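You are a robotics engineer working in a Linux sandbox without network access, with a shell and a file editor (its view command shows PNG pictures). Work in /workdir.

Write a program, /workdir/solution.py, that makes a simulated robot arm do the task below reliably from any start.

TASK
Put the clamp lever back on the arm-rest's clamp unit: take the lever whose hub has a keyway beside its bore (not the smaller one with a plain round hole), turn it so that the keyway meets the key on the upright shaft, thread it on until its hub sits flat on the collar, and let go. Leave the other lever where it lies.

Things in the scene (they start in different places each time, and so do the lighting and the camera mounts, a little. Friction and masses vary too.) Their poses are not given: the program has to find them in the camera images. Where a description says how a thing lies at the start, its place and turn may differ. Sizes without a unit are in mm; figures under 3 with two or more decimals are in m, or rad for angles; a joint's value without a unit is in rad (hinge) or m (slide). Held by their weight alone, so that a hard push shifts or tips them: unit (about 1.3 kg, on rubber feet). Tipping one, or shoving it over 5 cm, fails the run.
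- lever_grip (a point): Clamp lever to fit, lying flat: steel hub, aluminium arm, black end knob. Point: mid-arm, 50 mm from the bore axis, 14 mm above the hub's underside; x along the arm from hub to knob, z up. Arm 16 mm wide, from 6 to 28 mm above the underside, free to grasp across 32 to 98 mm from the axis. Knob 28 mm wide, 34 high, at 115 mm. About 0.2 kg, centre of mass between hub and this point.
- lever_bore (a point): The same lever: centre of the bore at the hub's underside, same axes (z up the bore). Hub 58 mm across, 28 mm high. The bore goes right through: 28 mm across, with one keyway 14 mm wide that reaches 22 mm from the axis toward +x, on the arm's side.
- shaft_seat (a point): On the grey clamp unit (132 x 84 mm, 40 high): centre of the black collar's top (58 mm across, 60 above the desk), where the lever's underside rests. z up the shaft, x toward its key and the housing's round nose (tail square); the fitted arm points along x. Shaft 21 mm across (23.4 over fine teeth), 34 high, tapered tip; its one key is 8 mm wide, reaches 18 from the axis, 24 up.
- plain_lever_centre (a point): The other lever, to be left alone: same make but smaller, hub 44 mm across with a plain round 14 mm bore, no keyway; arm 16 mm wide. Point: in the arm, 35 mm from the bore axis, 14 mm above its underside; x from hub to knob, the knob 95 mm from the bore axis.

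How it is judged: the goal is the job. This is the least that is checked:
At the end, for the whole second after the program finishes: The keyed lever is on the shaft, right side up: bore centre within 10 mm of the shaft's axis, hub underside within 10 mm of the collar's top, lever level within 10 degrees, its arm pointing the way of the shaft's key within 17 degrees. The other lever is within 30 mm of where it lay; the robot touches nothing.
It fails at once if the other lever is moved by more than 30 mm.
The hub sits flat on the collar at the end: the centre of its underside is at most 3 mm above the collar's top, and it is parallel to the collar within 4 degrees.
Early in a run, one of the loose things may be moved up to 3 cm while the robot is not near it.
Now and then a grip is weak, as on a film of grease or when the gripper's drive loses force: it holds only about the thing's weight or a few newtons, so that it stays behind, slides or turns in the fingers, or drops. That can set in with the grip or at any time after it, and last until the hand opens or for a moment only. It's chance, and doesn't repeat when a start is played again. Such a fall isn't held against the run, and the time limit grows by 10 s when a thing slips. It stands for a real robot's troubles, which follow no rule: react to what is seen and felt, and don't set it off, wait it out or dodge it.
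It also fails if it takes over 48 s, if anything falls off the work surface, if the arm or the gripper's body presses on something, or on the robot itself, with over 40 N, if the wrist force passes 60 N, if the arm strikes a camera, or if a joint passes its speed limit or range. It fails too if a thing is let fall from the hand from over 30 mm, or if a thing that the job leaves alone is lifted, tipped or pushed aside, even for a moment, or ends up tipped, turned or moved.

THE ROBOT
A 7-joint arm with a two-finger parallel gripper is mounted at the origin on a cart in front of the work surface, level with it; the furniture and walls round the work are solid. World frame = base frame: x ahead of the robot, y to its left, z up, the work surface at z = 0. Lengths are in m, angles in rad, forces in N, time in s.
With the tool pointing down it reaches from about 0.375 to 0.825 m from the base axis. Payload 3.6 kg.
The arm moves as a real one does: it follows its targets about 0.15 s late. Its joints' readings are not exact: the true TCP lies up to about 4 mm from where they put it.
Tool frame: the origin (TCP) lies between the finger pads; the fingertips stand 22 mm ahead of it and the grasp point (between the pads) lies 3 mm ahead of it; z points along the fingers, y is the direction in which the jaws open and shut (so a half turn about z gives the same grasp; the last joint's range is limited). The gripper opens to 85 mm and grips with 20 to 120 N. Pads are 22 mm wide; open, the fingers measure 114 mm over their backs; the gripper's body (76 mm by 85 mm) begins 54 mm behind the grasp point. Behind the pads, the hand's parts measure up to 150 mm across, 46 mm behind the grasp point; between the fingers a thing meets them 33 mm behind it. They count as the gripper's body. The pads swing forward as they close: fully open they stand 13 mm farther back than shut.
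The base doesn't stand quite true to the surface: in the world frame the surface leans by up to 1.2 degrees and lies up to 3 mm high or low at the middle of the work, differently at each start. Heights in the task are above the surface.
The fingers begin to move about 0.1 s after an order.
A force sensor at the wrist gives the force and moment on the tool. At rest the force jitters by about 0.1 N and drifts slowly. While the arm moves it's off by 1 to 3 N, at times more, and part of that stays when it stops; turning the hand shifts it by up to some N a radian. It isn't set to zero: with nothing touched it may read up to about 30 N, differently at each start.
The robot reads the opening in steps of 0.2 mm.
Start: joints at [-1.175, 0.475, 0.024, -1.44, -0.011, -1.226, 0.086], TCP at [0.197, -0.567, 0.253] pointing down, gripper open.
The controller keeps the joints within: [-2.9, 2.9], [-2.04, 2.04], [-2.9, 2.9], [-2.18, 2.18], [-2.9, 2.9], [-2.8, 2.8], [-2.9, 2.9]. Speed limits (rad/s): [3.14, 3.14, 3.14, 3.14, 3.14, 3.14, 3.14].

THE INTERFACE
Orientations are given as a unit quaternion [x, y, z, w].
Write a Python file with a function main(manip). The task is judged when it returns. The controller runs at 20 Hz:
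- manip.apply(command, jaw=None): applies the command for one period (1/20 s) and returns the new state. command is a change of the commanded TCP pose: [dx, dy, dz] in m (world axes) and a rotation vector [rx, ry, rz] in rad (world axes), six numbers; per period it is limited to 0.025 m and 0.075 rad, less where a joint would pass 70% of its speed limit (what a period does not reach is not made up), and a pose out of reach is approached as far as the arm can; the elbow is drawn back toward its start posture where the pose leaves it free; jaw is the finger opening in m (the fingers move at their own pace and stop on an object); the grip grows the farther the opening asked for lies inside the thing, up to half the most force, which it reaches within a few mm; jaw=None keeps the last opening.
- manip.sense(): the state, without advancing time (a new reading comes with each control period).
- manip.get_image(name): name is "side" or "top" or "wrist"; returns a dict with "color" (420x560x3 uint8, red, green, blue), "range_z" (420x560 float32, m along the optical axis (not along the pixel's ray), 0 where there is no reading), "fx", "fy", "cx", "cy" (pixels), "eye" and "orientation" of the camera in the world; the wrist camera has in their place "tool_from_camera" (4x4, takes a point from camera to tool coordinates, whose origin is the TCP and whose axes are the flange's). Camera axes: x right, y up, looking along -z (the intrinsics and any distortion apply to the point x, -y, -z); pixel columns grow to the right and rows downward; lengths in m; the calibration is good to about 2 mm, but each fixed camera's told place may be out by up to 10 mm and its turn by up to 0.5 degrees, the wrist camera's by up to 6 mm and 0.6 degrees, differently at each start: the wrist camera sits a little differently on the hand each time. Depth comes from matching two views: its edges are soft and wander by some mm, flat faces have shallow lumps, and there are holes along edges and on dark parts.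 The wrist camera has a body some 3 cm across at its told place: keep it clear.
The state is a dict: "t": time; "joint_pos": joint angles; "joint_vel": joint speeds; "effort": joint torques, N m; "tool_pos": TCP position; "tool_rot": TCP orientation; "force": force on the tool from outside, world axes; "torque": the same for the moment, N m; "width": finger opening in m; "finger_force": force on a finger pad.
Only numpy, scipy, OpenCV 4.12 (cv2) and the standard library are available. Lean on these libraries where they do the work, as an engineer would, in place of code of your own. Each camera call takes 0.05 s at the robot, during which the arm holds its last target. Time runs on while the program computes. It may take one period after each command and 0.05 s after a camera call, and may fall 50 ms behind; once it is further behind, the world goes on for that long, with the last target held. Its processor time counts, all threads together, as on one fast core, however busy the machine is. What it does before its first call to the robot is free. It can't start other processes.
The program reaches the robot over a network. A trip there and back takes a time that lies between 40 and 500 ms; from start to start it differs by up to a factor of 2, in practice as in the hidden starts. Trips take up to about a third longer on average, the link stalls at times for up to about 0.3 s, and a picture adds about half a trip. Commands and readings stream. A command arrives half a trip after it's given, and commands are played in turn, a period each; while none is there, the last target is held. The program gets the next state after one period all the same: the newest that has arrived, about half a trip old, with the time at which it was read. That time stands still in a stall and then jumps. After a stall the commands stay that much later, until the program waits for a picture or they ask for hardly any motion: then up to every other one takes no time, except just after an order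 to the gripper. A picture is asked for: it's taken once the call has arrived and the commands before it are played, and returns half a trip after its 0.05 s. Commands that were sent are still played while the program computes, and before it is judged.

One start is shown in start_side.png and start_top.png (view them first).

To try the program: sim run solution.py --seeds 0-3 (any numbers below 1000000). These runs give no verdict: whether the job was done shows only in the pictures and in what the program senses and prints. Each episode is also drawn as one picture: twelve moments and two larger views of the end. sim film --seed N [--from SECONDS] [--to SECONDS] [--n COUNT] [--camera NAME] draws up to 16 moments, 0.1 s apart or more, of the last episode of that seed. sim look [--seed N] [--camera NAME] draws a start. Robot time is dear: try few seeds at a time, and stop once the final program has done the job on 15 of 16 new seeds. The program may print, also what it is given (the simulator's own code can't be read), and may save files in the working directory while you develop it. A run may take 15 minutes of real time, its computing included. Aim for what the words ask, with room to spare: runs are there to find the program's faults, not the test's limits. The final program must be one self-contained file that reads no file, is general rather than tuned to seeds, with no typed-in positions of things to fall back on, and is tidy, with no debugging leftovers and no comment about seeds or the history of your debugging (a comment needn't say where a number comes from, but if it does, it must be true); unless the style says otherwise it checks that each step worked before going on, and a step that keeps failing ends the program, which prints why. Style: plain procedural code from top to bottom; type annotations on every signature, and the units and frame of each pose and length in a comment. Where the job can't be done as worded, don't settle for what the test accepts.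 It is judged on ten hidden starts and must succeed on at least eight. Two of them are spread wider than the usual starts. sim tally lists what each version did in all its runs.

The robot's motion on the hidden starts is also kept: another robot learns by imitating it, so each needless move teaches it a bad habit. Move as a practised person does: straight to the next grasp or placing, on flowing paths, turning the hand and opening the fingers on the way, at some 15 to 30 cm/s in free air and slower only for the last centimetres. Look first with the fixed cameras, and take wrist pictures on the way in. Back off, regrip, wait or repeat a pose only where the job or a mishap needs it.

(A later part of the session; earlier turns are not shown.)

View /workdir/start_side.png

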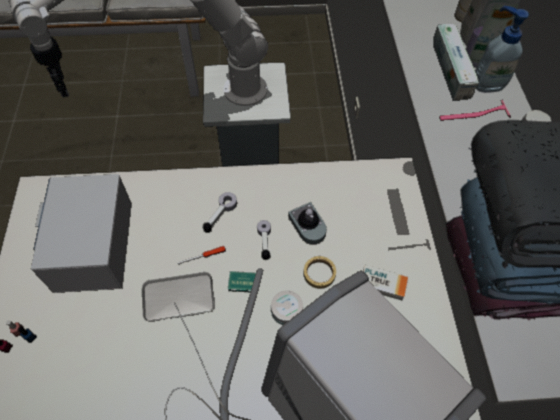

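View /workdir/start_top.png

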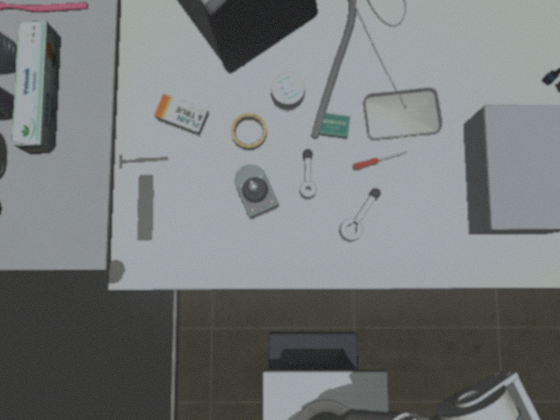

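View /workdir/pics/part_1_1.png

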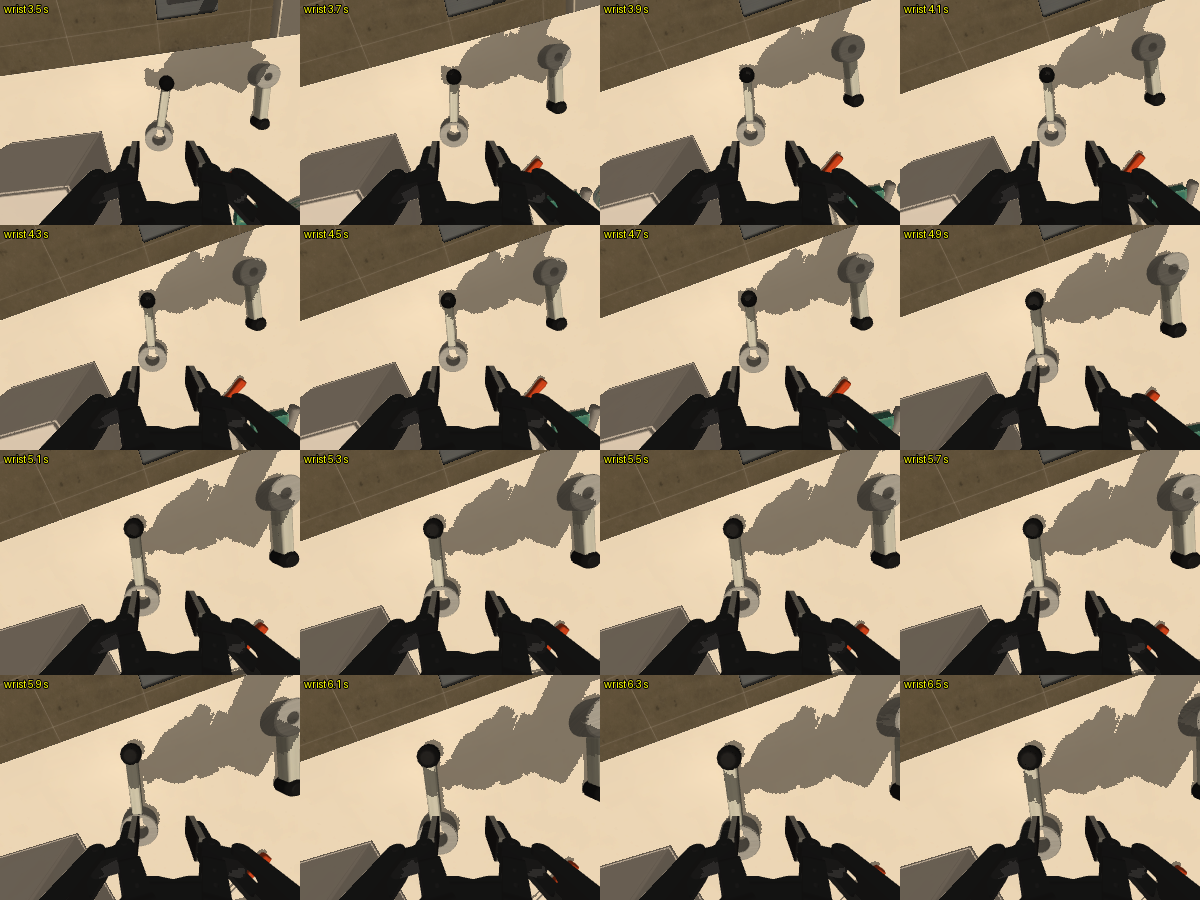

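```bash
cd /workdir; for s in $(seq 7 26); do sim look --seed $s --camera top; done > looks.txt; python3 -c "
import cv2,numpy as np
im=[cv2.imread(l.split()[-1])[80:300,110:520] for l in open('looks.txt')]
for k,i in enumerate(im): cv2.putText(i,str(k+7),(5,20),0,.7,(0,0,255),2)
cv2.imwrite('m.png',np.vstack([np.hstack(im[i:i+4]) for i in range(0,20,4)]))"
```

View /workdir/m.png

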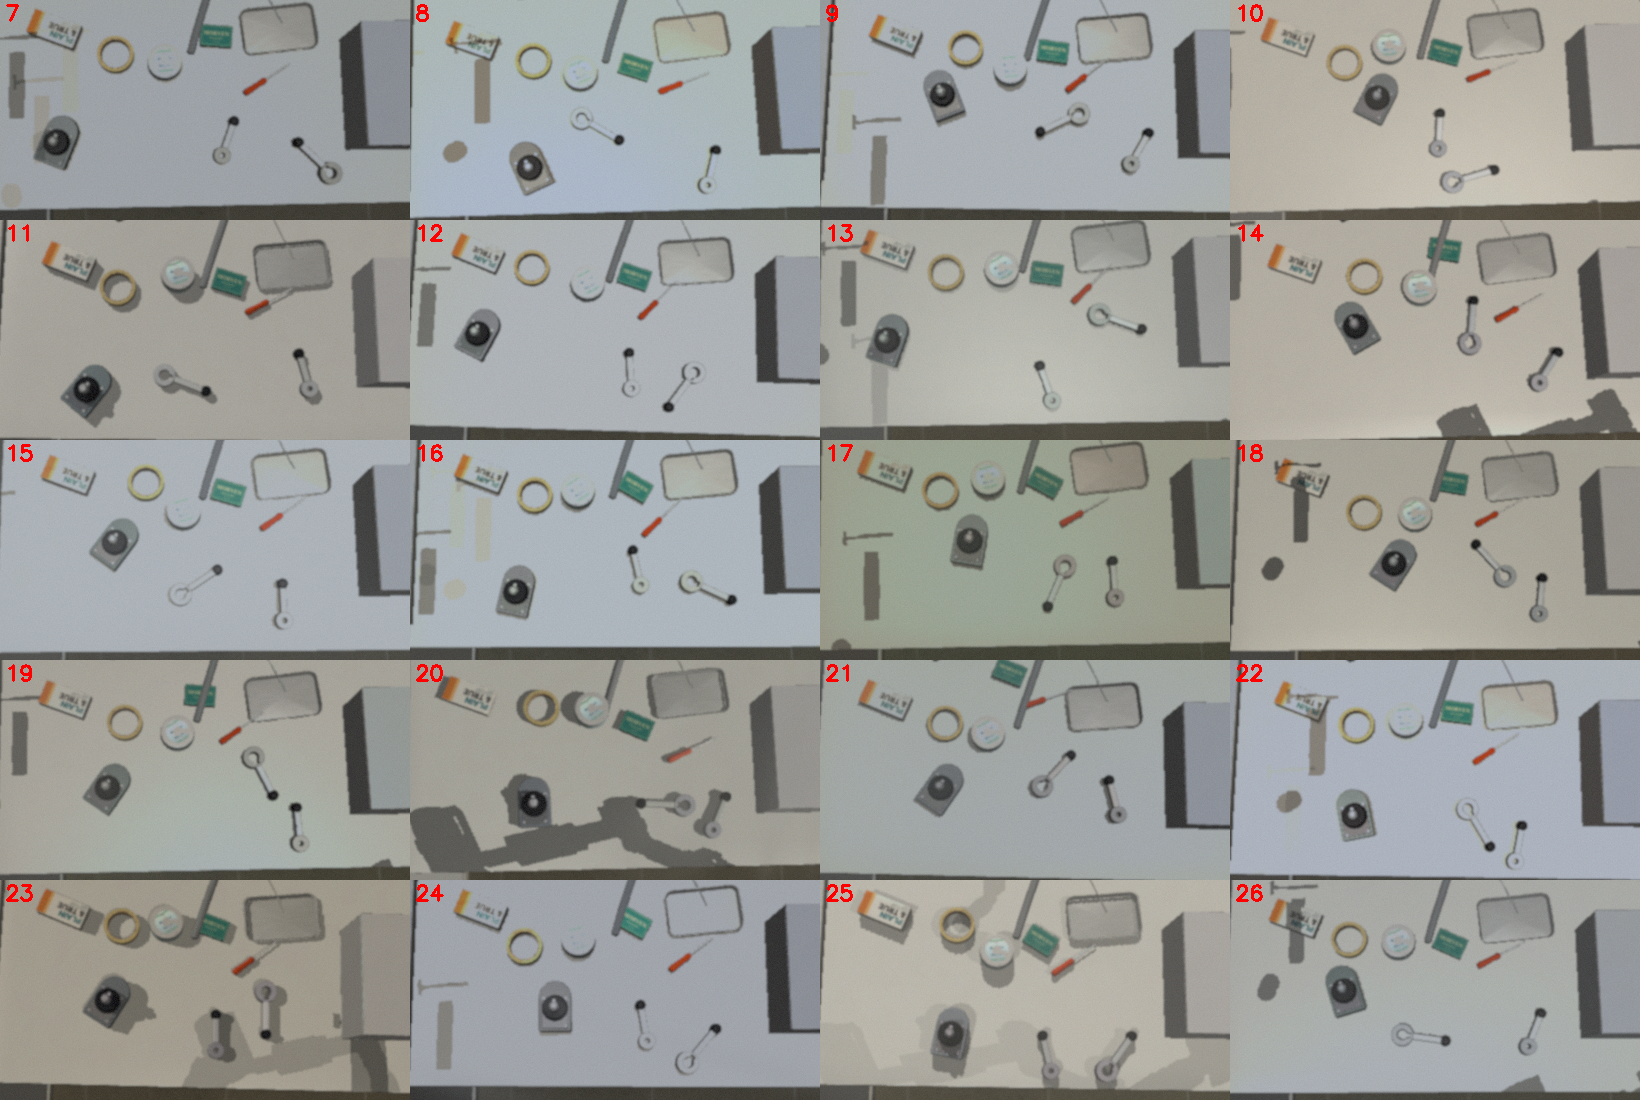

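```bash
cd /workdir; cat > per.py <<'E'
from typing import Any, Callable

import cv2
import numpy as np
from scipy.interpolate import BSpline
from scipy.ndimage import uniform_filter1d
from scipy.optimize import least_squares
from scipy.spatial.transform import Rotation
from scipy.stats import theilslopes

Array = np.ndarray
Arm = dict[str, Any]
View = dict[str, Any]

# Parts as upright slabs with rounded corners, in the part's own frame, m:
# (centre x, half length, half width, corner radius, bottom, top). A slab without height is a hole.
LEVER = np.array([(0.064, 0.042, 0.008, 0.000, 0.006, 0.028),  # arm
                  (0.115, 0.014, 0.014, 0.014, 0.010, 0.024),  # knob at its widest
                  (0.115, 0.010, 0.010, 0.010, 0.000, 0.034),  # knob's crown
                  (0.000, 0.029, 0.029, 0.029, 0.000, 0.028),  # hub
                  (0.000, 0.014, 0.014, 0.014, 0.000, 0.000),  # bore
                  (0.011, 0.011, 0.007, 0.000, 0.000, 0.000)])  # keyway
PLAIN = np.array([(0.050, 0.036, 0.008, 0.000, 0.006, 0.028),
                  (0.095, 0.013, 0.013, 0.013, 0.000, 0.033),
                  (0.000, 0.022, 0.022, 0.022, 0.000, 0.028),
                  (0.000, 0.007, 0.007, 0.007, 0.000, 0.000)])
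UNIT = np.array([(-0.018, 0.042, 0.042, 0.002, 0.000, 0.040),  # housing's tail
                 (0.030, 0.042, 0.042, 0.042, 0.000, 0.040),  # housing's nose
                 (0.000, 0.029, 0.029, 0.029, 0.040, 0.060),  # collar
                 (0.009, 0.009, 0.004, 0.000, 0.060, 0.084),  # key
                 (0.000, 0.011, 0.011, 0.011, 0.060, 0.087),  # shaft
                 (0.000, 0.007, 0.007, 0.007, 0.087, 0.094)])  # tip
TOOL_FROM_HAND = np.diag([1.0, -1.0, -1.0, 1.0])


def frame(x: float = 0.0, y: float = 0.0, z: float = 0.0,
          yaw: float = 0.0, pitch: float = 0.0, roll: float = 0.0) -> Array:
    pose = np.eye(4)
    pose[:3, :3] = Rotation.from_euler("ZYX", [yaw, pitch, roll]).as_matrix()
    pose[:3, 3] = x, y, z
    return pose


def coordinates(pose: Array) -> Array:
    return np.r_[pose[:3, 3], Rotation.from_matrix(pose[:3, :3]).as_euler("ZYX")]


def placed(position: Array, quaternion: Array) -> Array:
    pose = frame(*position)
    pose[:3, :3] = Rotation.from_quat(quaternion).as_matrix()
    return pose


def local(pose: Array, points: Array) -> Array:
    return (points - pose[:3, 3].astype(points.dtype)) @ pose[:3, :3].astype(points.dtype)


def make_view(image: dict[str, Any], camera: Array, hand: Array) -> View:
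    depth = image["range_z"]
    known = (depth > 0).astype(np.float32)
    weight = cv2.GaussianBlur(known, (9, 9), 1.5)
    depth = np.where(known > 0, depth, cv2.GaussianBlur(depth, (9, 9), 1.5) / np.where(weight > 0.01, weight, np.nan))
    row, column = np.indices(depth.shape, np.float32)
    rays = np.dstack([(column - image["cx"]) / image["fx"], (image["cy"] - row) / image["fy"], -np.ones_like(depth)])
    points = local(np.linalg.inv(camera), (rays * depth[..., None]).astype(np.float32))
    near = (np.abs(local(hand @ frame(z=0.2), points)) < (0.15, 0.15, 0.236)).all(axis=-1)
    clear = cv2.erode((np.isfinite(depth) & ~near).astype(np.uint8), np.ones((11, 11))) > 0
    return {"points": points, "clear": clear, "eye": camera[:3, 3], "hand": hand}


def fit_desk(points: Array) -> Array:
    points = points[np.abs(points[:, 2]) < 0.025]
    points = points[::len(points) // 4000 + 1].astype(float)
    basis = np.c_[points[:, :2], np.ones(len(points))]
    miss = np.abs(points[:, 2] - np.median(points[:, 2]))
    for _ in range(5):
        keep = miss < 3 * np.median(miss)
        plane = np.linalg.lstsq(basis[keep], points[keep, 2])[0]
        miss = np.abs(points[:, 2] - basis @ plane)
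    return frame(z=plane[2], pitch=-plane[0], roll=plane[1])


def slab_distance(slab: Array, x: Array, y: Array) -> Array:
    centre, half_length, half_width, radius = slab[:4]
    u, v = np.abs(x - centre) - half_length + radius, np.abs(y) - half_width + radius
    return np.hypot(np.maximum(u, 0), np.maximum(v, 0)) + np.minimum(np.maximum(u, v), 0) - radius


def height_map(points: Array, half_size: Array, cell: float) -> Array:
    half = np.round(half_size / cell).astype(int)
    points = points[(np.abs(points[:, :2]) < half * cell).all(axis=1) & (points[:, 2] < 0.3)]
    column, row = (np.round(points[:, :2] / cell).astype(int) + half).T
    shape = 2 * half[::-1] + 1
    total, count = (np.bincount(row * shape[1] + column, weights, shape.prod()).reshape(shape).astype(np.float32)
                    for weights in (np.clip(points[:, 2], 0, 0.11), None))
    spread = 0.004 / cell
    return (total + 0.1 * cv2.GaussianBlur(total, (0, 0), spread)) / (count + 0.1 * cv2.GaussianBlur(count, (0, 0), spread) + 1e-6)


def templates(part: Array, cell: float, yaws: Array) -> dict[str, Any]:
    axis = np.arange(-round(0.15 / cell), round(0.15 / cell) + 1) * cell
    fine = (axis[:, None] + np.array([-1, 0, 1]) * cell / 3).ravel()
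    x, y = np.meshgrid(fine, fine)
    turns = []
    for yaw in yaws:
        heights = np.zeros(x.shape, np.float32)
        for slab in part:
            heights[slab_distance(slab, x * np.cos(yaw) + y * np.sin(yaw), y * np.cos(yaw) - x * np.sin(yaw)) < 0] = slab[5]
        heights = cv2.resize(heights, (len(axis), len(axis)), interpolation=cv2.INTER_AREA)
        mask = (cv2.distanceTransform((heights == 0).astype(np.uint8), cv2.DIST_L2, 3) * cell < 0.007).astype(np.uint8)
        left, top, width, height = cv2.boundingRect(mask)
        crop = np.s_[top:top + height, left:left + width]
        turns.append((yaw, cv2.GaussianBlur(heights, (0, 0), 0.6)[crop], mask[crop].astype(np.float32), axis[[left, top]]))
    return {"cell": cell, "turns": turns}


def match(points: Array, centre: Array, half_size: Array, bank: dict[str, Any]) -> tuple[float, Array]:
    cell = bank["cell"]
    heights = height_map(local(centre, points), half_size, cell)
    corner = -(np.array(heights.shape[::-1]) // 2) * cell
    found = []
    for yaw, template, mask, offset in bank["turns"]:
        misfit, _, where, _ = cv2.minMaxLoc(cv2.matchTemplate(heights, template, cv2.TM_SQDIFF, mask=mask))
        found.append((misfit / np.sum(template ** 2), *(corner + np.array(where) * cell - offset), yaw))
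    misfit, x, y, yaw = min(found)
    return misfit, centre @ frame(x, y, yaw=yaw)


def outline(view: View, heights: Array, level: float, usable: Array) -> Array:
    edge = cv2.morphologyEx((heights > level).astype(np.uint8), cv2.MORPH_GRADIENT, cv2.getStructuringElement(cv2.MORPH_CROSS, (3, 3)))
    return view["points"][(edge > 0) & usable].astype(float)


def graze(part: Array, level: float, eye: Array, points: Array) -> Array:
    slope = (points[:, :2] - eye[:2]) / (points[:, 2:] - eye[2])
    gaps = []
    for slab in part[part[:, 5] > level]:
        drop = np.linspace(max(level, slab[4]), slab[5], 4)[:, None] - eye[2]
        gaps.append(slab_distance(slab, eye[0] + slope[:, 0] * drop, eye[1] + slope[:, 1] * drop))
    return np.vstack(gaps).min(axis=0)


def refine(view: View, part: Array, pose: Array, outlines: dict[float, Array]) -> tuple[Array, float]:
    def gaps(shift: Array, edges: dict[float, Array]) -> Array:
        trial = pose @ frame(shift[0], shift[1], yaw=shift[2] / 0.05)
        return np.concatenate([graze(part, level, local(trial, view["eye"]), local(trial, points)) for level, points in edges.items()]) - shift[3]
    edges = {level: points[np.abs(gaps(np.zeros(4), {level: points})) < 0.006] for level, points in outlines.items()}
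    fit = least_squares(gaps, np.zeros(4), args=(edges,), loss="cauchy", f_scale=0.001, x_scale=0.001, ftol=1e-4, max_nfev=15)
    print('   n',[len(e) for e in edges.values()],'bias',round(fit.x[3]*1e3,2),'med',round(np.median(abs(fit.fun))*1e3,2),fit.nfev)
    return pose @ frame(fit.x[0], fit.x[1], yaw=fit.x[2] / 0.05), fit
E
cat > t1.py <<'E'
from per import *
import pickle,glob,time
cv2.setNumThreads(1);np.set_printoptions(suppress=True,precision=2,linewidth=200)
def pr(p): c=coordinates(p);return np.r_[c[:3]*1e3,np.degrees(c[3:])]
t=time.process_time()
B={n:templates(p,.005,np.radians(np.arange(-180,180,8))) for n,p in dict(l=LEVER,p=PLAIN,u=UNIT).items()}
F={n:templates(p,.002,np.radians(np.arange(-20,21,2.5))) for n,p in dict(l=LEVER,p=PLAIN,u=UNIT).items()}
print(time.process_time()-t)
for f in sorted(glob.glob('d/dump*')):
    d=pickle.load(open(f,'rb'));im=d['top'];t=time.process_time()
    v=make_view(im,placed(im['eye'],im['orientation']),frame(.2,-.56,.25));P=v['points'][v['clear']];t1=time.process_time()
    P=P[(abs(P[:,:2]-(.56,0))<(.3,.5)).all(1)];desk=fit_desk(P)
    print([(round(m,2),pr(p)[[0,1,3]]) for m,p in (match(P,desk@frame(.56),np.array([.28,.48]),b) for b in B.values())],t1-t,time.process_time()-t)
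top,log,pics=pickle.load(open('d/ex_222.pkl','rb'))
for tag,im,s in pics:
    T=placed(s['tool_pos'],s['tool_rot']);t=time.process_time();v=make_view(im,T@im['tool_from_camera'],T@TOOL_FROM_HAND);P=v['points'][v['clear']]
    if tag in('h200','h130','h90'):
        desk=fit_desk(P)
        for k in 'lp':
            m,p=match(P,desk@frame(.44,-.254,yaw=1.05)@frame(.05),np.array([.14,.11]),F[k]);print(tag,k,round(m,3),pr(p),time.process_time()-t)
    if tag in('u90','u60','u0'):
        desk=fit_desk(P);m,p=match(P,desk@frame(.564,.222,yaw=-.63),np.array([.13,.12]),F['u']);print(tag,round(m,3),pr(p),time.process_time()-t)
        h=local(p,v['points'])[...,2]
        for L in ([.02],[.054],[.073],[.054,.073],[.02,.054,.073]):
            q,fit=refine(v,UNIT,p,{l:outline(v,h,l,v['clear']) for l in L});print(L,pr(q),time.process_time()-t)
E
python3 t1.py
```

```text
1.6131480599999999
[(np.float32(0.16), array([ 515.01, -194.97,   84.01])), (np.float32(0.06), array([489.98,   0.  , -20.  ])), (np.float32(0.03), array([469.93, 299.96, -35.99]))] 0.018579869999999943 0.2649124399999998
[(np.float32(0.13), array([ 639.89, -325.  ,  164.  ])), (np.float32(0.1), array([474.92, -75.  ,  -4.  ])), (np.float32(0.03), array([604.91, 135.  ,   4.  ]))] 0.016851519999999898 0.26221176999999996
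[(np.float32(0.1), array([ 514.91, -250.  ,  164.  ])), (np.float32(0.1), array([414.94, -35.  ,  -4.  ])), (np.float32(0.02), array([629.93, 340.  ,  36.  ]))] 0.013572159999999833 0.25519124999999976
[(np.float32(0.15), array([ 539.99, -214.99,   60.  ])), (np.float32(0.07), array([485., -15., -36.])), (np.float32(0.02), array([515.01, 314.98, -44.  ]))] 0.01217940999999989 0.25413423
[(np.float32(0.09), array([ 439.97, -255.  ,   60.  ])), (np.float32(0.11), array([474.96, -25.  ,  12.  ])), (np.float32(0.03), array([559.94, 225.  , -36.  ]))] 0.012252349000000162 0.2537537989999996
[(np.float32(0.1), array([ 485.  , -169.98,  -12.  ])), (np.float32(0.11), array([ 450.  , -249.97,   -4.  ])), (np.float32(0.02), array([500.  , 349.95, -20.  ]))] 0.012495069999999942 0.25419850999999927
h200 l 0.088 [ 449.62 -257.24    0.38   57.67    0.7     0.68] 0.12359294999999992
h200 p 0.274 [ 462.3  -239.15    0.09   57.67    0.7     0.68] 0.23626269000000022
h130 l 0.132 [ 439.72 -242.34   -0.03   57.67    0.82    0.72] 0.17503634000000012
h130 p 0.271 [ 449.67 -224.99   -0.31   57.67    0.82    0.72] 0.2868246299999999
h90 l 0.168 [ 439.73 -242.34    0.17   57.67    0.83    0.67] 0.1753835800000001
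h90 p 0.257 [ 452.41 -224.25   -0.16   57.67    0.83    0.67] 0.2888801299999999
u90 0.082 [568.79 218.46  -3.47 -38.6    0.41  -0.66] 0.17521144999999994
   n [590] bias -1.54 med 0.48 7
[0.02] [567.69 214.88  -3.44 -32.96   0.47  -0.62] 0.2529312199999998
   n [409] bias -0.21 med 0.57 5
[0.054] [566.66 216.97  -3.44 -45.42   0.32  -0.71] 0.28436482999999946
   n [276] bias 0.28 med 0.5 7
[0.073] [567.03 216.87  -3.44 -33.53   0.46  -0.63] 0.3035141499999998
   n [409, 276] bias 0.0 med 0.58 6
[0.054, 0.073] [566.73 216.96  -3.44 -32.51   0.48  -0.62] 0.3638787299999997
   n [590, 409, 276] bias -0.39 med 0.74 6
[0.02, 0.054, 0.073] [566.84 216.46  -3.44 -33.98   0.46  -0.63] 0.4465935700000001
u60 0.12 [571.59 218.9   -3.13 -38.6    0.41  -0.61] 0.1511094100000001
   n [422] bias -1.09 med 0.44 9
[0.02] [568.2  215.31  -3.07 -32.91   0.47  -0.57] 0.21588494999999952
   n [285] bias -0.59 med 0.38 9
[0.054] [567.72 216.75  -3.07 -51.83   0.26  -0.69] 0.26265179999999955
   n [153] bias 0.13 med 0.47 8
[0.073] [567.73 217.14  -3.07 -34.82   0.45  -0.58] 0.29388764000000034
   n [285, 153] bias -0.34 med 0.47 13
[0.054, 0.073] [567.67 216.85  -3.07 -33.61   0.46  -0.57] 0.3608958900000001
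   n [422, 285, 153] bias -0.63 med 0.5 7
[0.02, 0.054, 0.073] [568.06 216.55  -3.07 -34.79   0.45  -0.58] 0.4625812199999997
u0 0.382 [579.67 213.01  -3.34 -43.6    0.34  -0.62] 0.10948183999999994
   n [257] bias -1.01 med 0.46 9
[0.02] [569.64 216.14  -3.23 -33.79   0.44  -0.55] 0.1733559299999996
   n [0] bias 0.0 med nan 1
[0.054] [579.67 213.01  -3.34 -43.6    0.34  -0.62] 0.1879783099999992
   n [0] bias 0.0 med nan 1
[0.073] [579.67 213.01  -3.34 -43.6    0.34  -0.62] 0.20139170999999934
   n [0, 0] bias 0.0 med nan 1
[0.054, 0.073] [579.67 213.01  -3.34 -43.6    0.34  -0.62] 0.20348617999999963
   n [257, 0, 0] bias -1.01 med 0.46 9
[0.02, 0.054, 0.073] [569.64 216.14  -3.23 -33.79   0.44  -0.55] 0.2838472699999999
numpy/_core/fromnumeric.py:3860: RuntimeWarning: Mean of empty slice.
  return _methods._mean(a, axis=axis, dtype=dtype,
numpy/_core/_methods.py:144: RuntimeWarning: invalid value encountered in scalar divide
  ret = ret.dtype.type(ret / rcount)
```

```bash
cd /workdir; python3 - <<'E'
s=open('per.py').read()
a=s.index('def height_map');b=s.index('def outline')
s=s[:a]+'''def templates(part: Array, cuts: tuple[tuple[float, float], ...], cell: float, yaws: Array) -> dict[str, Any]:
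    axis = np.arange(-round(0.15 / cell), round(0.15 / cell) + 1) * cell
    x, y = np.meshgrid(axis, axis)
    turns = []
    for yaw in yaws:
        gaps = np.array([slab_distance(slab, x * np.cos(yaw) + y * np.sin(yaw), y * np.cos(yaw) - x * np.sin(yaw)) for slab in part])
        holes = gaps[part[:, 5] == 0].min(axis=0, initial=1.0)
        sections = np.dstack([np.maximum(gaps[part[:, 5] > level].min(axis=0, initial=1.0), -holes) for level, _ in cuts])
        mask = sections[..., 0] < 0.008
        left, top, width, height = cv2.boundingRect(mask.astype(np.uint8))
        template = (np.clip(-2 * sections / cell, -1, 1) * mask[..., None])[top:top + height, left:left + width]
        turns.append((yaw, (template / np.abs(template).sum()).astype(np.float32), axis[[left, top]]))
    return {"cuts": cuts, "cell": cell, "turns": turns}


def match(view: View, centre: Array, half_size: tuple[float, float], bank: dict[str, Any]) -> tuple[float, Array]:
    cell = bank["cell"]
    corner, size = -np.array(half_size), np.round(2 * np.array(half_size) / cell).astype(int)
    heights = local(centre, view["points"])[..., 2]
    sections = []
    for level, top in bank["cuts"]:
        grid = np.array([[cell, 0, corner[0]], [0, cell, corner[1]], [0, 0, top], [0, 0, 1]])
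        solid = np.where(heights > level, np.float32(1), np.float32(-1)) * view["clear"]
        sections.append(cv2.warpPerspective(solid, view["projection"] @ centre @ grid, size, flags=cv2.INTER_LINEAR | cv2.WARP_INVERSE_MAP))
    sections = np.dstack(sections)
    found = []
    for yaw, template, offset in bank["turns"]:
        _, score, _, where = cv2.minMaxLoc(cv2.matchTemplate(sections, template, cv2.TM_CCORR))
        found.append((score, *(corner + np.array(where) * cell - offset), yaw))
    score, x, y, yaw = max(found)
    return score, centre @ frame(x, y, yaw=yaw)


'''+s[b:]
s=s.replace('''    return {"points": points,''','''    lens = np.array([[image["fx"], 0, -image["cx"]], [0, -image["fy"], -image["cy"]], [0, 0, -1]])
    return {"projection": lens @ np.linalg.inv(camera)[:3], "points": points,''')
open('per.py','w').write(s)
s=open('t1.py').read()
s=s.replace("templates(p,.005","templates(p,CUT[n],.005").replace("templates(p,.002","templates(p,CUT[n],.002").replace("match(P,","match(v,")
s=s.replace("t=time.process_time()\nB","CUT=dict(l=((.016,.028),),p=((.016,.028),),u=((.028,.04),(.052,.06),(.072,.084)))\nt=time.process_time()\nB")
open('t1.py','w').write(s)
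E
python3 t1.py 2>&1 | grep -v '^   n'
```

```text
numpy/_core/fromnumeric.py:3860: RuntimeWarning: Mean of empty slice.
  return _methods._mean(a, axis=axis, dtype=dtype,
numpy/_core/_methods.py:144: RuntimeWarning: invalid value encountered in scalar divide
  ret = ret.dtype.type(ret / rcount)
0.13587187000000012
[(0.72, array([ 515.01, -189.97,   84.01])), (0.85, array([489.98,   0.  , -20.  ])), (0.94, array([464.93, 299.96, -35.99]))] 0.020854710000000054 0.16330368000000006
[(0.83, array([ 634.89, -320.  ,  164.  ])), (0.79, array([474.92, -80.  ,   4.  ])), (0.95, array([599.91, 130.  ,   4.  ]))] 0.01747955999999995 0.15547372000000004
[(0.81, array([ 514.91, -250.  ,  164.  ])), (0.78, array([414.94, -40.  ,   4.  ])), (0.92, array([629.93, 340.  ,  36.  ]))] 0.01408055000000008 0.1539492899999999
[(0.72, array([ 534.99, -214.99,   60.  ])), (0.83, array([480., -10., -36.])), (0.93, array([510.01, 314.98, -44.  ]))] 0.013460720000000093 0.15072758000000008
[(0.8, array([ 439.97, -250.  ,   60.  ])), (0.76, array([474.96, -30.  ,  20.  ])), (0.95, array([554.94, 225.  , -36.  ]))] 0.013625889999999918 0.15333774
[(0.84, array([ 480.  , -164.98,  -12.  ])), (0.78, array([ 450.  , -244.97,   -4.  ])), (0.93, array([500.  , 344.95, -20.  ]))] 0.013880699999999857 0.1518718400000001
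h200 l 0.893 [ 451.61 -253.77    0.33   57.67    0.7     0.68] 0.02339280999999982
h200 p 0.633 [ 460.57 -238.16    0.12   57.67    0.7     0.68] 0.028582229999999598
h130 l 0.828 [ 440.72 -240.6    -0.06   57.67    0.82    0.72] 0.022700189999999676
h130 p 0.643 [ 450.66 -223.25   -0.33   57.67    0.82    0.72] 0.027654429999999675
h90 l 0.758 [ 441.72 -238.87    0.11   57.67    0.83    0.67] 0.02306790000000003
h90 p 0.635 [ 450.67 -223.25   -0.14   57.67    0.83    0.67] 0.027719820000000173
u90 0.739 [568.05 214.05  -3.44 -36.1    0.44  -0.65] 0.055543999999999816
[0.02] [567.64 215.07  -3.44 -33.27   0.47  -0.62] 0.07339262999999985
[0.054] [566.66 216.97  -3.44 -38.53   0.41  -0.66] 0.08291878999999991
[0.073] [567.03 216.87  -3.44 -33.53   0.46  -0.63] 0.09104183999999993
[0.054, 0.073] [566.73 216.96  -3.44 -32.51   0.48  -0.62] 0.10439865999999975
[0.02, 0.054, 0.073] [566.77 216.18  -3.43 -32.8    0.47  -0.62] 0.1367523399999997
u60 0.616 [570.85 214.49  -3.1  -36.1    0.44  -0.59] 0.05087363999999983
[0.02] [568.24 215.33  -3.07 -33.01   0.47  -0.57] 0.07097037999999989
[0.054] [567.72 216.75  -3.07 -44.6    0.35  -0.65] 0.08139555999999981
[0.073] [567.79 217.11  -3.07 -34.9    0.45  -0.58] 0.0893183500000001
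[0.054, 0.073] [567.67 216.85  -3.07 -33.61   0.46  -0.57] 0.1070698499999998
[0.02, 0.054, 0.073] [567.87 215.99  -3.07 -33.09   0.47  -0.57] 0.13347348000000014
u0 0.338 [600.82 187.69  -3.49 -56.1    0.2   -0.67] 0.05426682999999999
[0.02] [605.44 186.3   -3.54 -45.85   0.31  -0.63] 0.07116377999999957
[0.054] [567.09 210.6   -3.18 -56.1    0.2   -0.67] 0.08304380999999994
[0.073] [600.82 187.69  -3.49 -56.1    0.2   -0.67] 0.0855356399999998
[0.054, 0.073] [567.09 210.6   -3.18 -56.1    0.2   -0.67] 0.10152557999999967
[0.02, 0.054, 0.073] [604.72 187.11  -3.53 -45.71   0.31  -0.63] 0.1258847799999998
```

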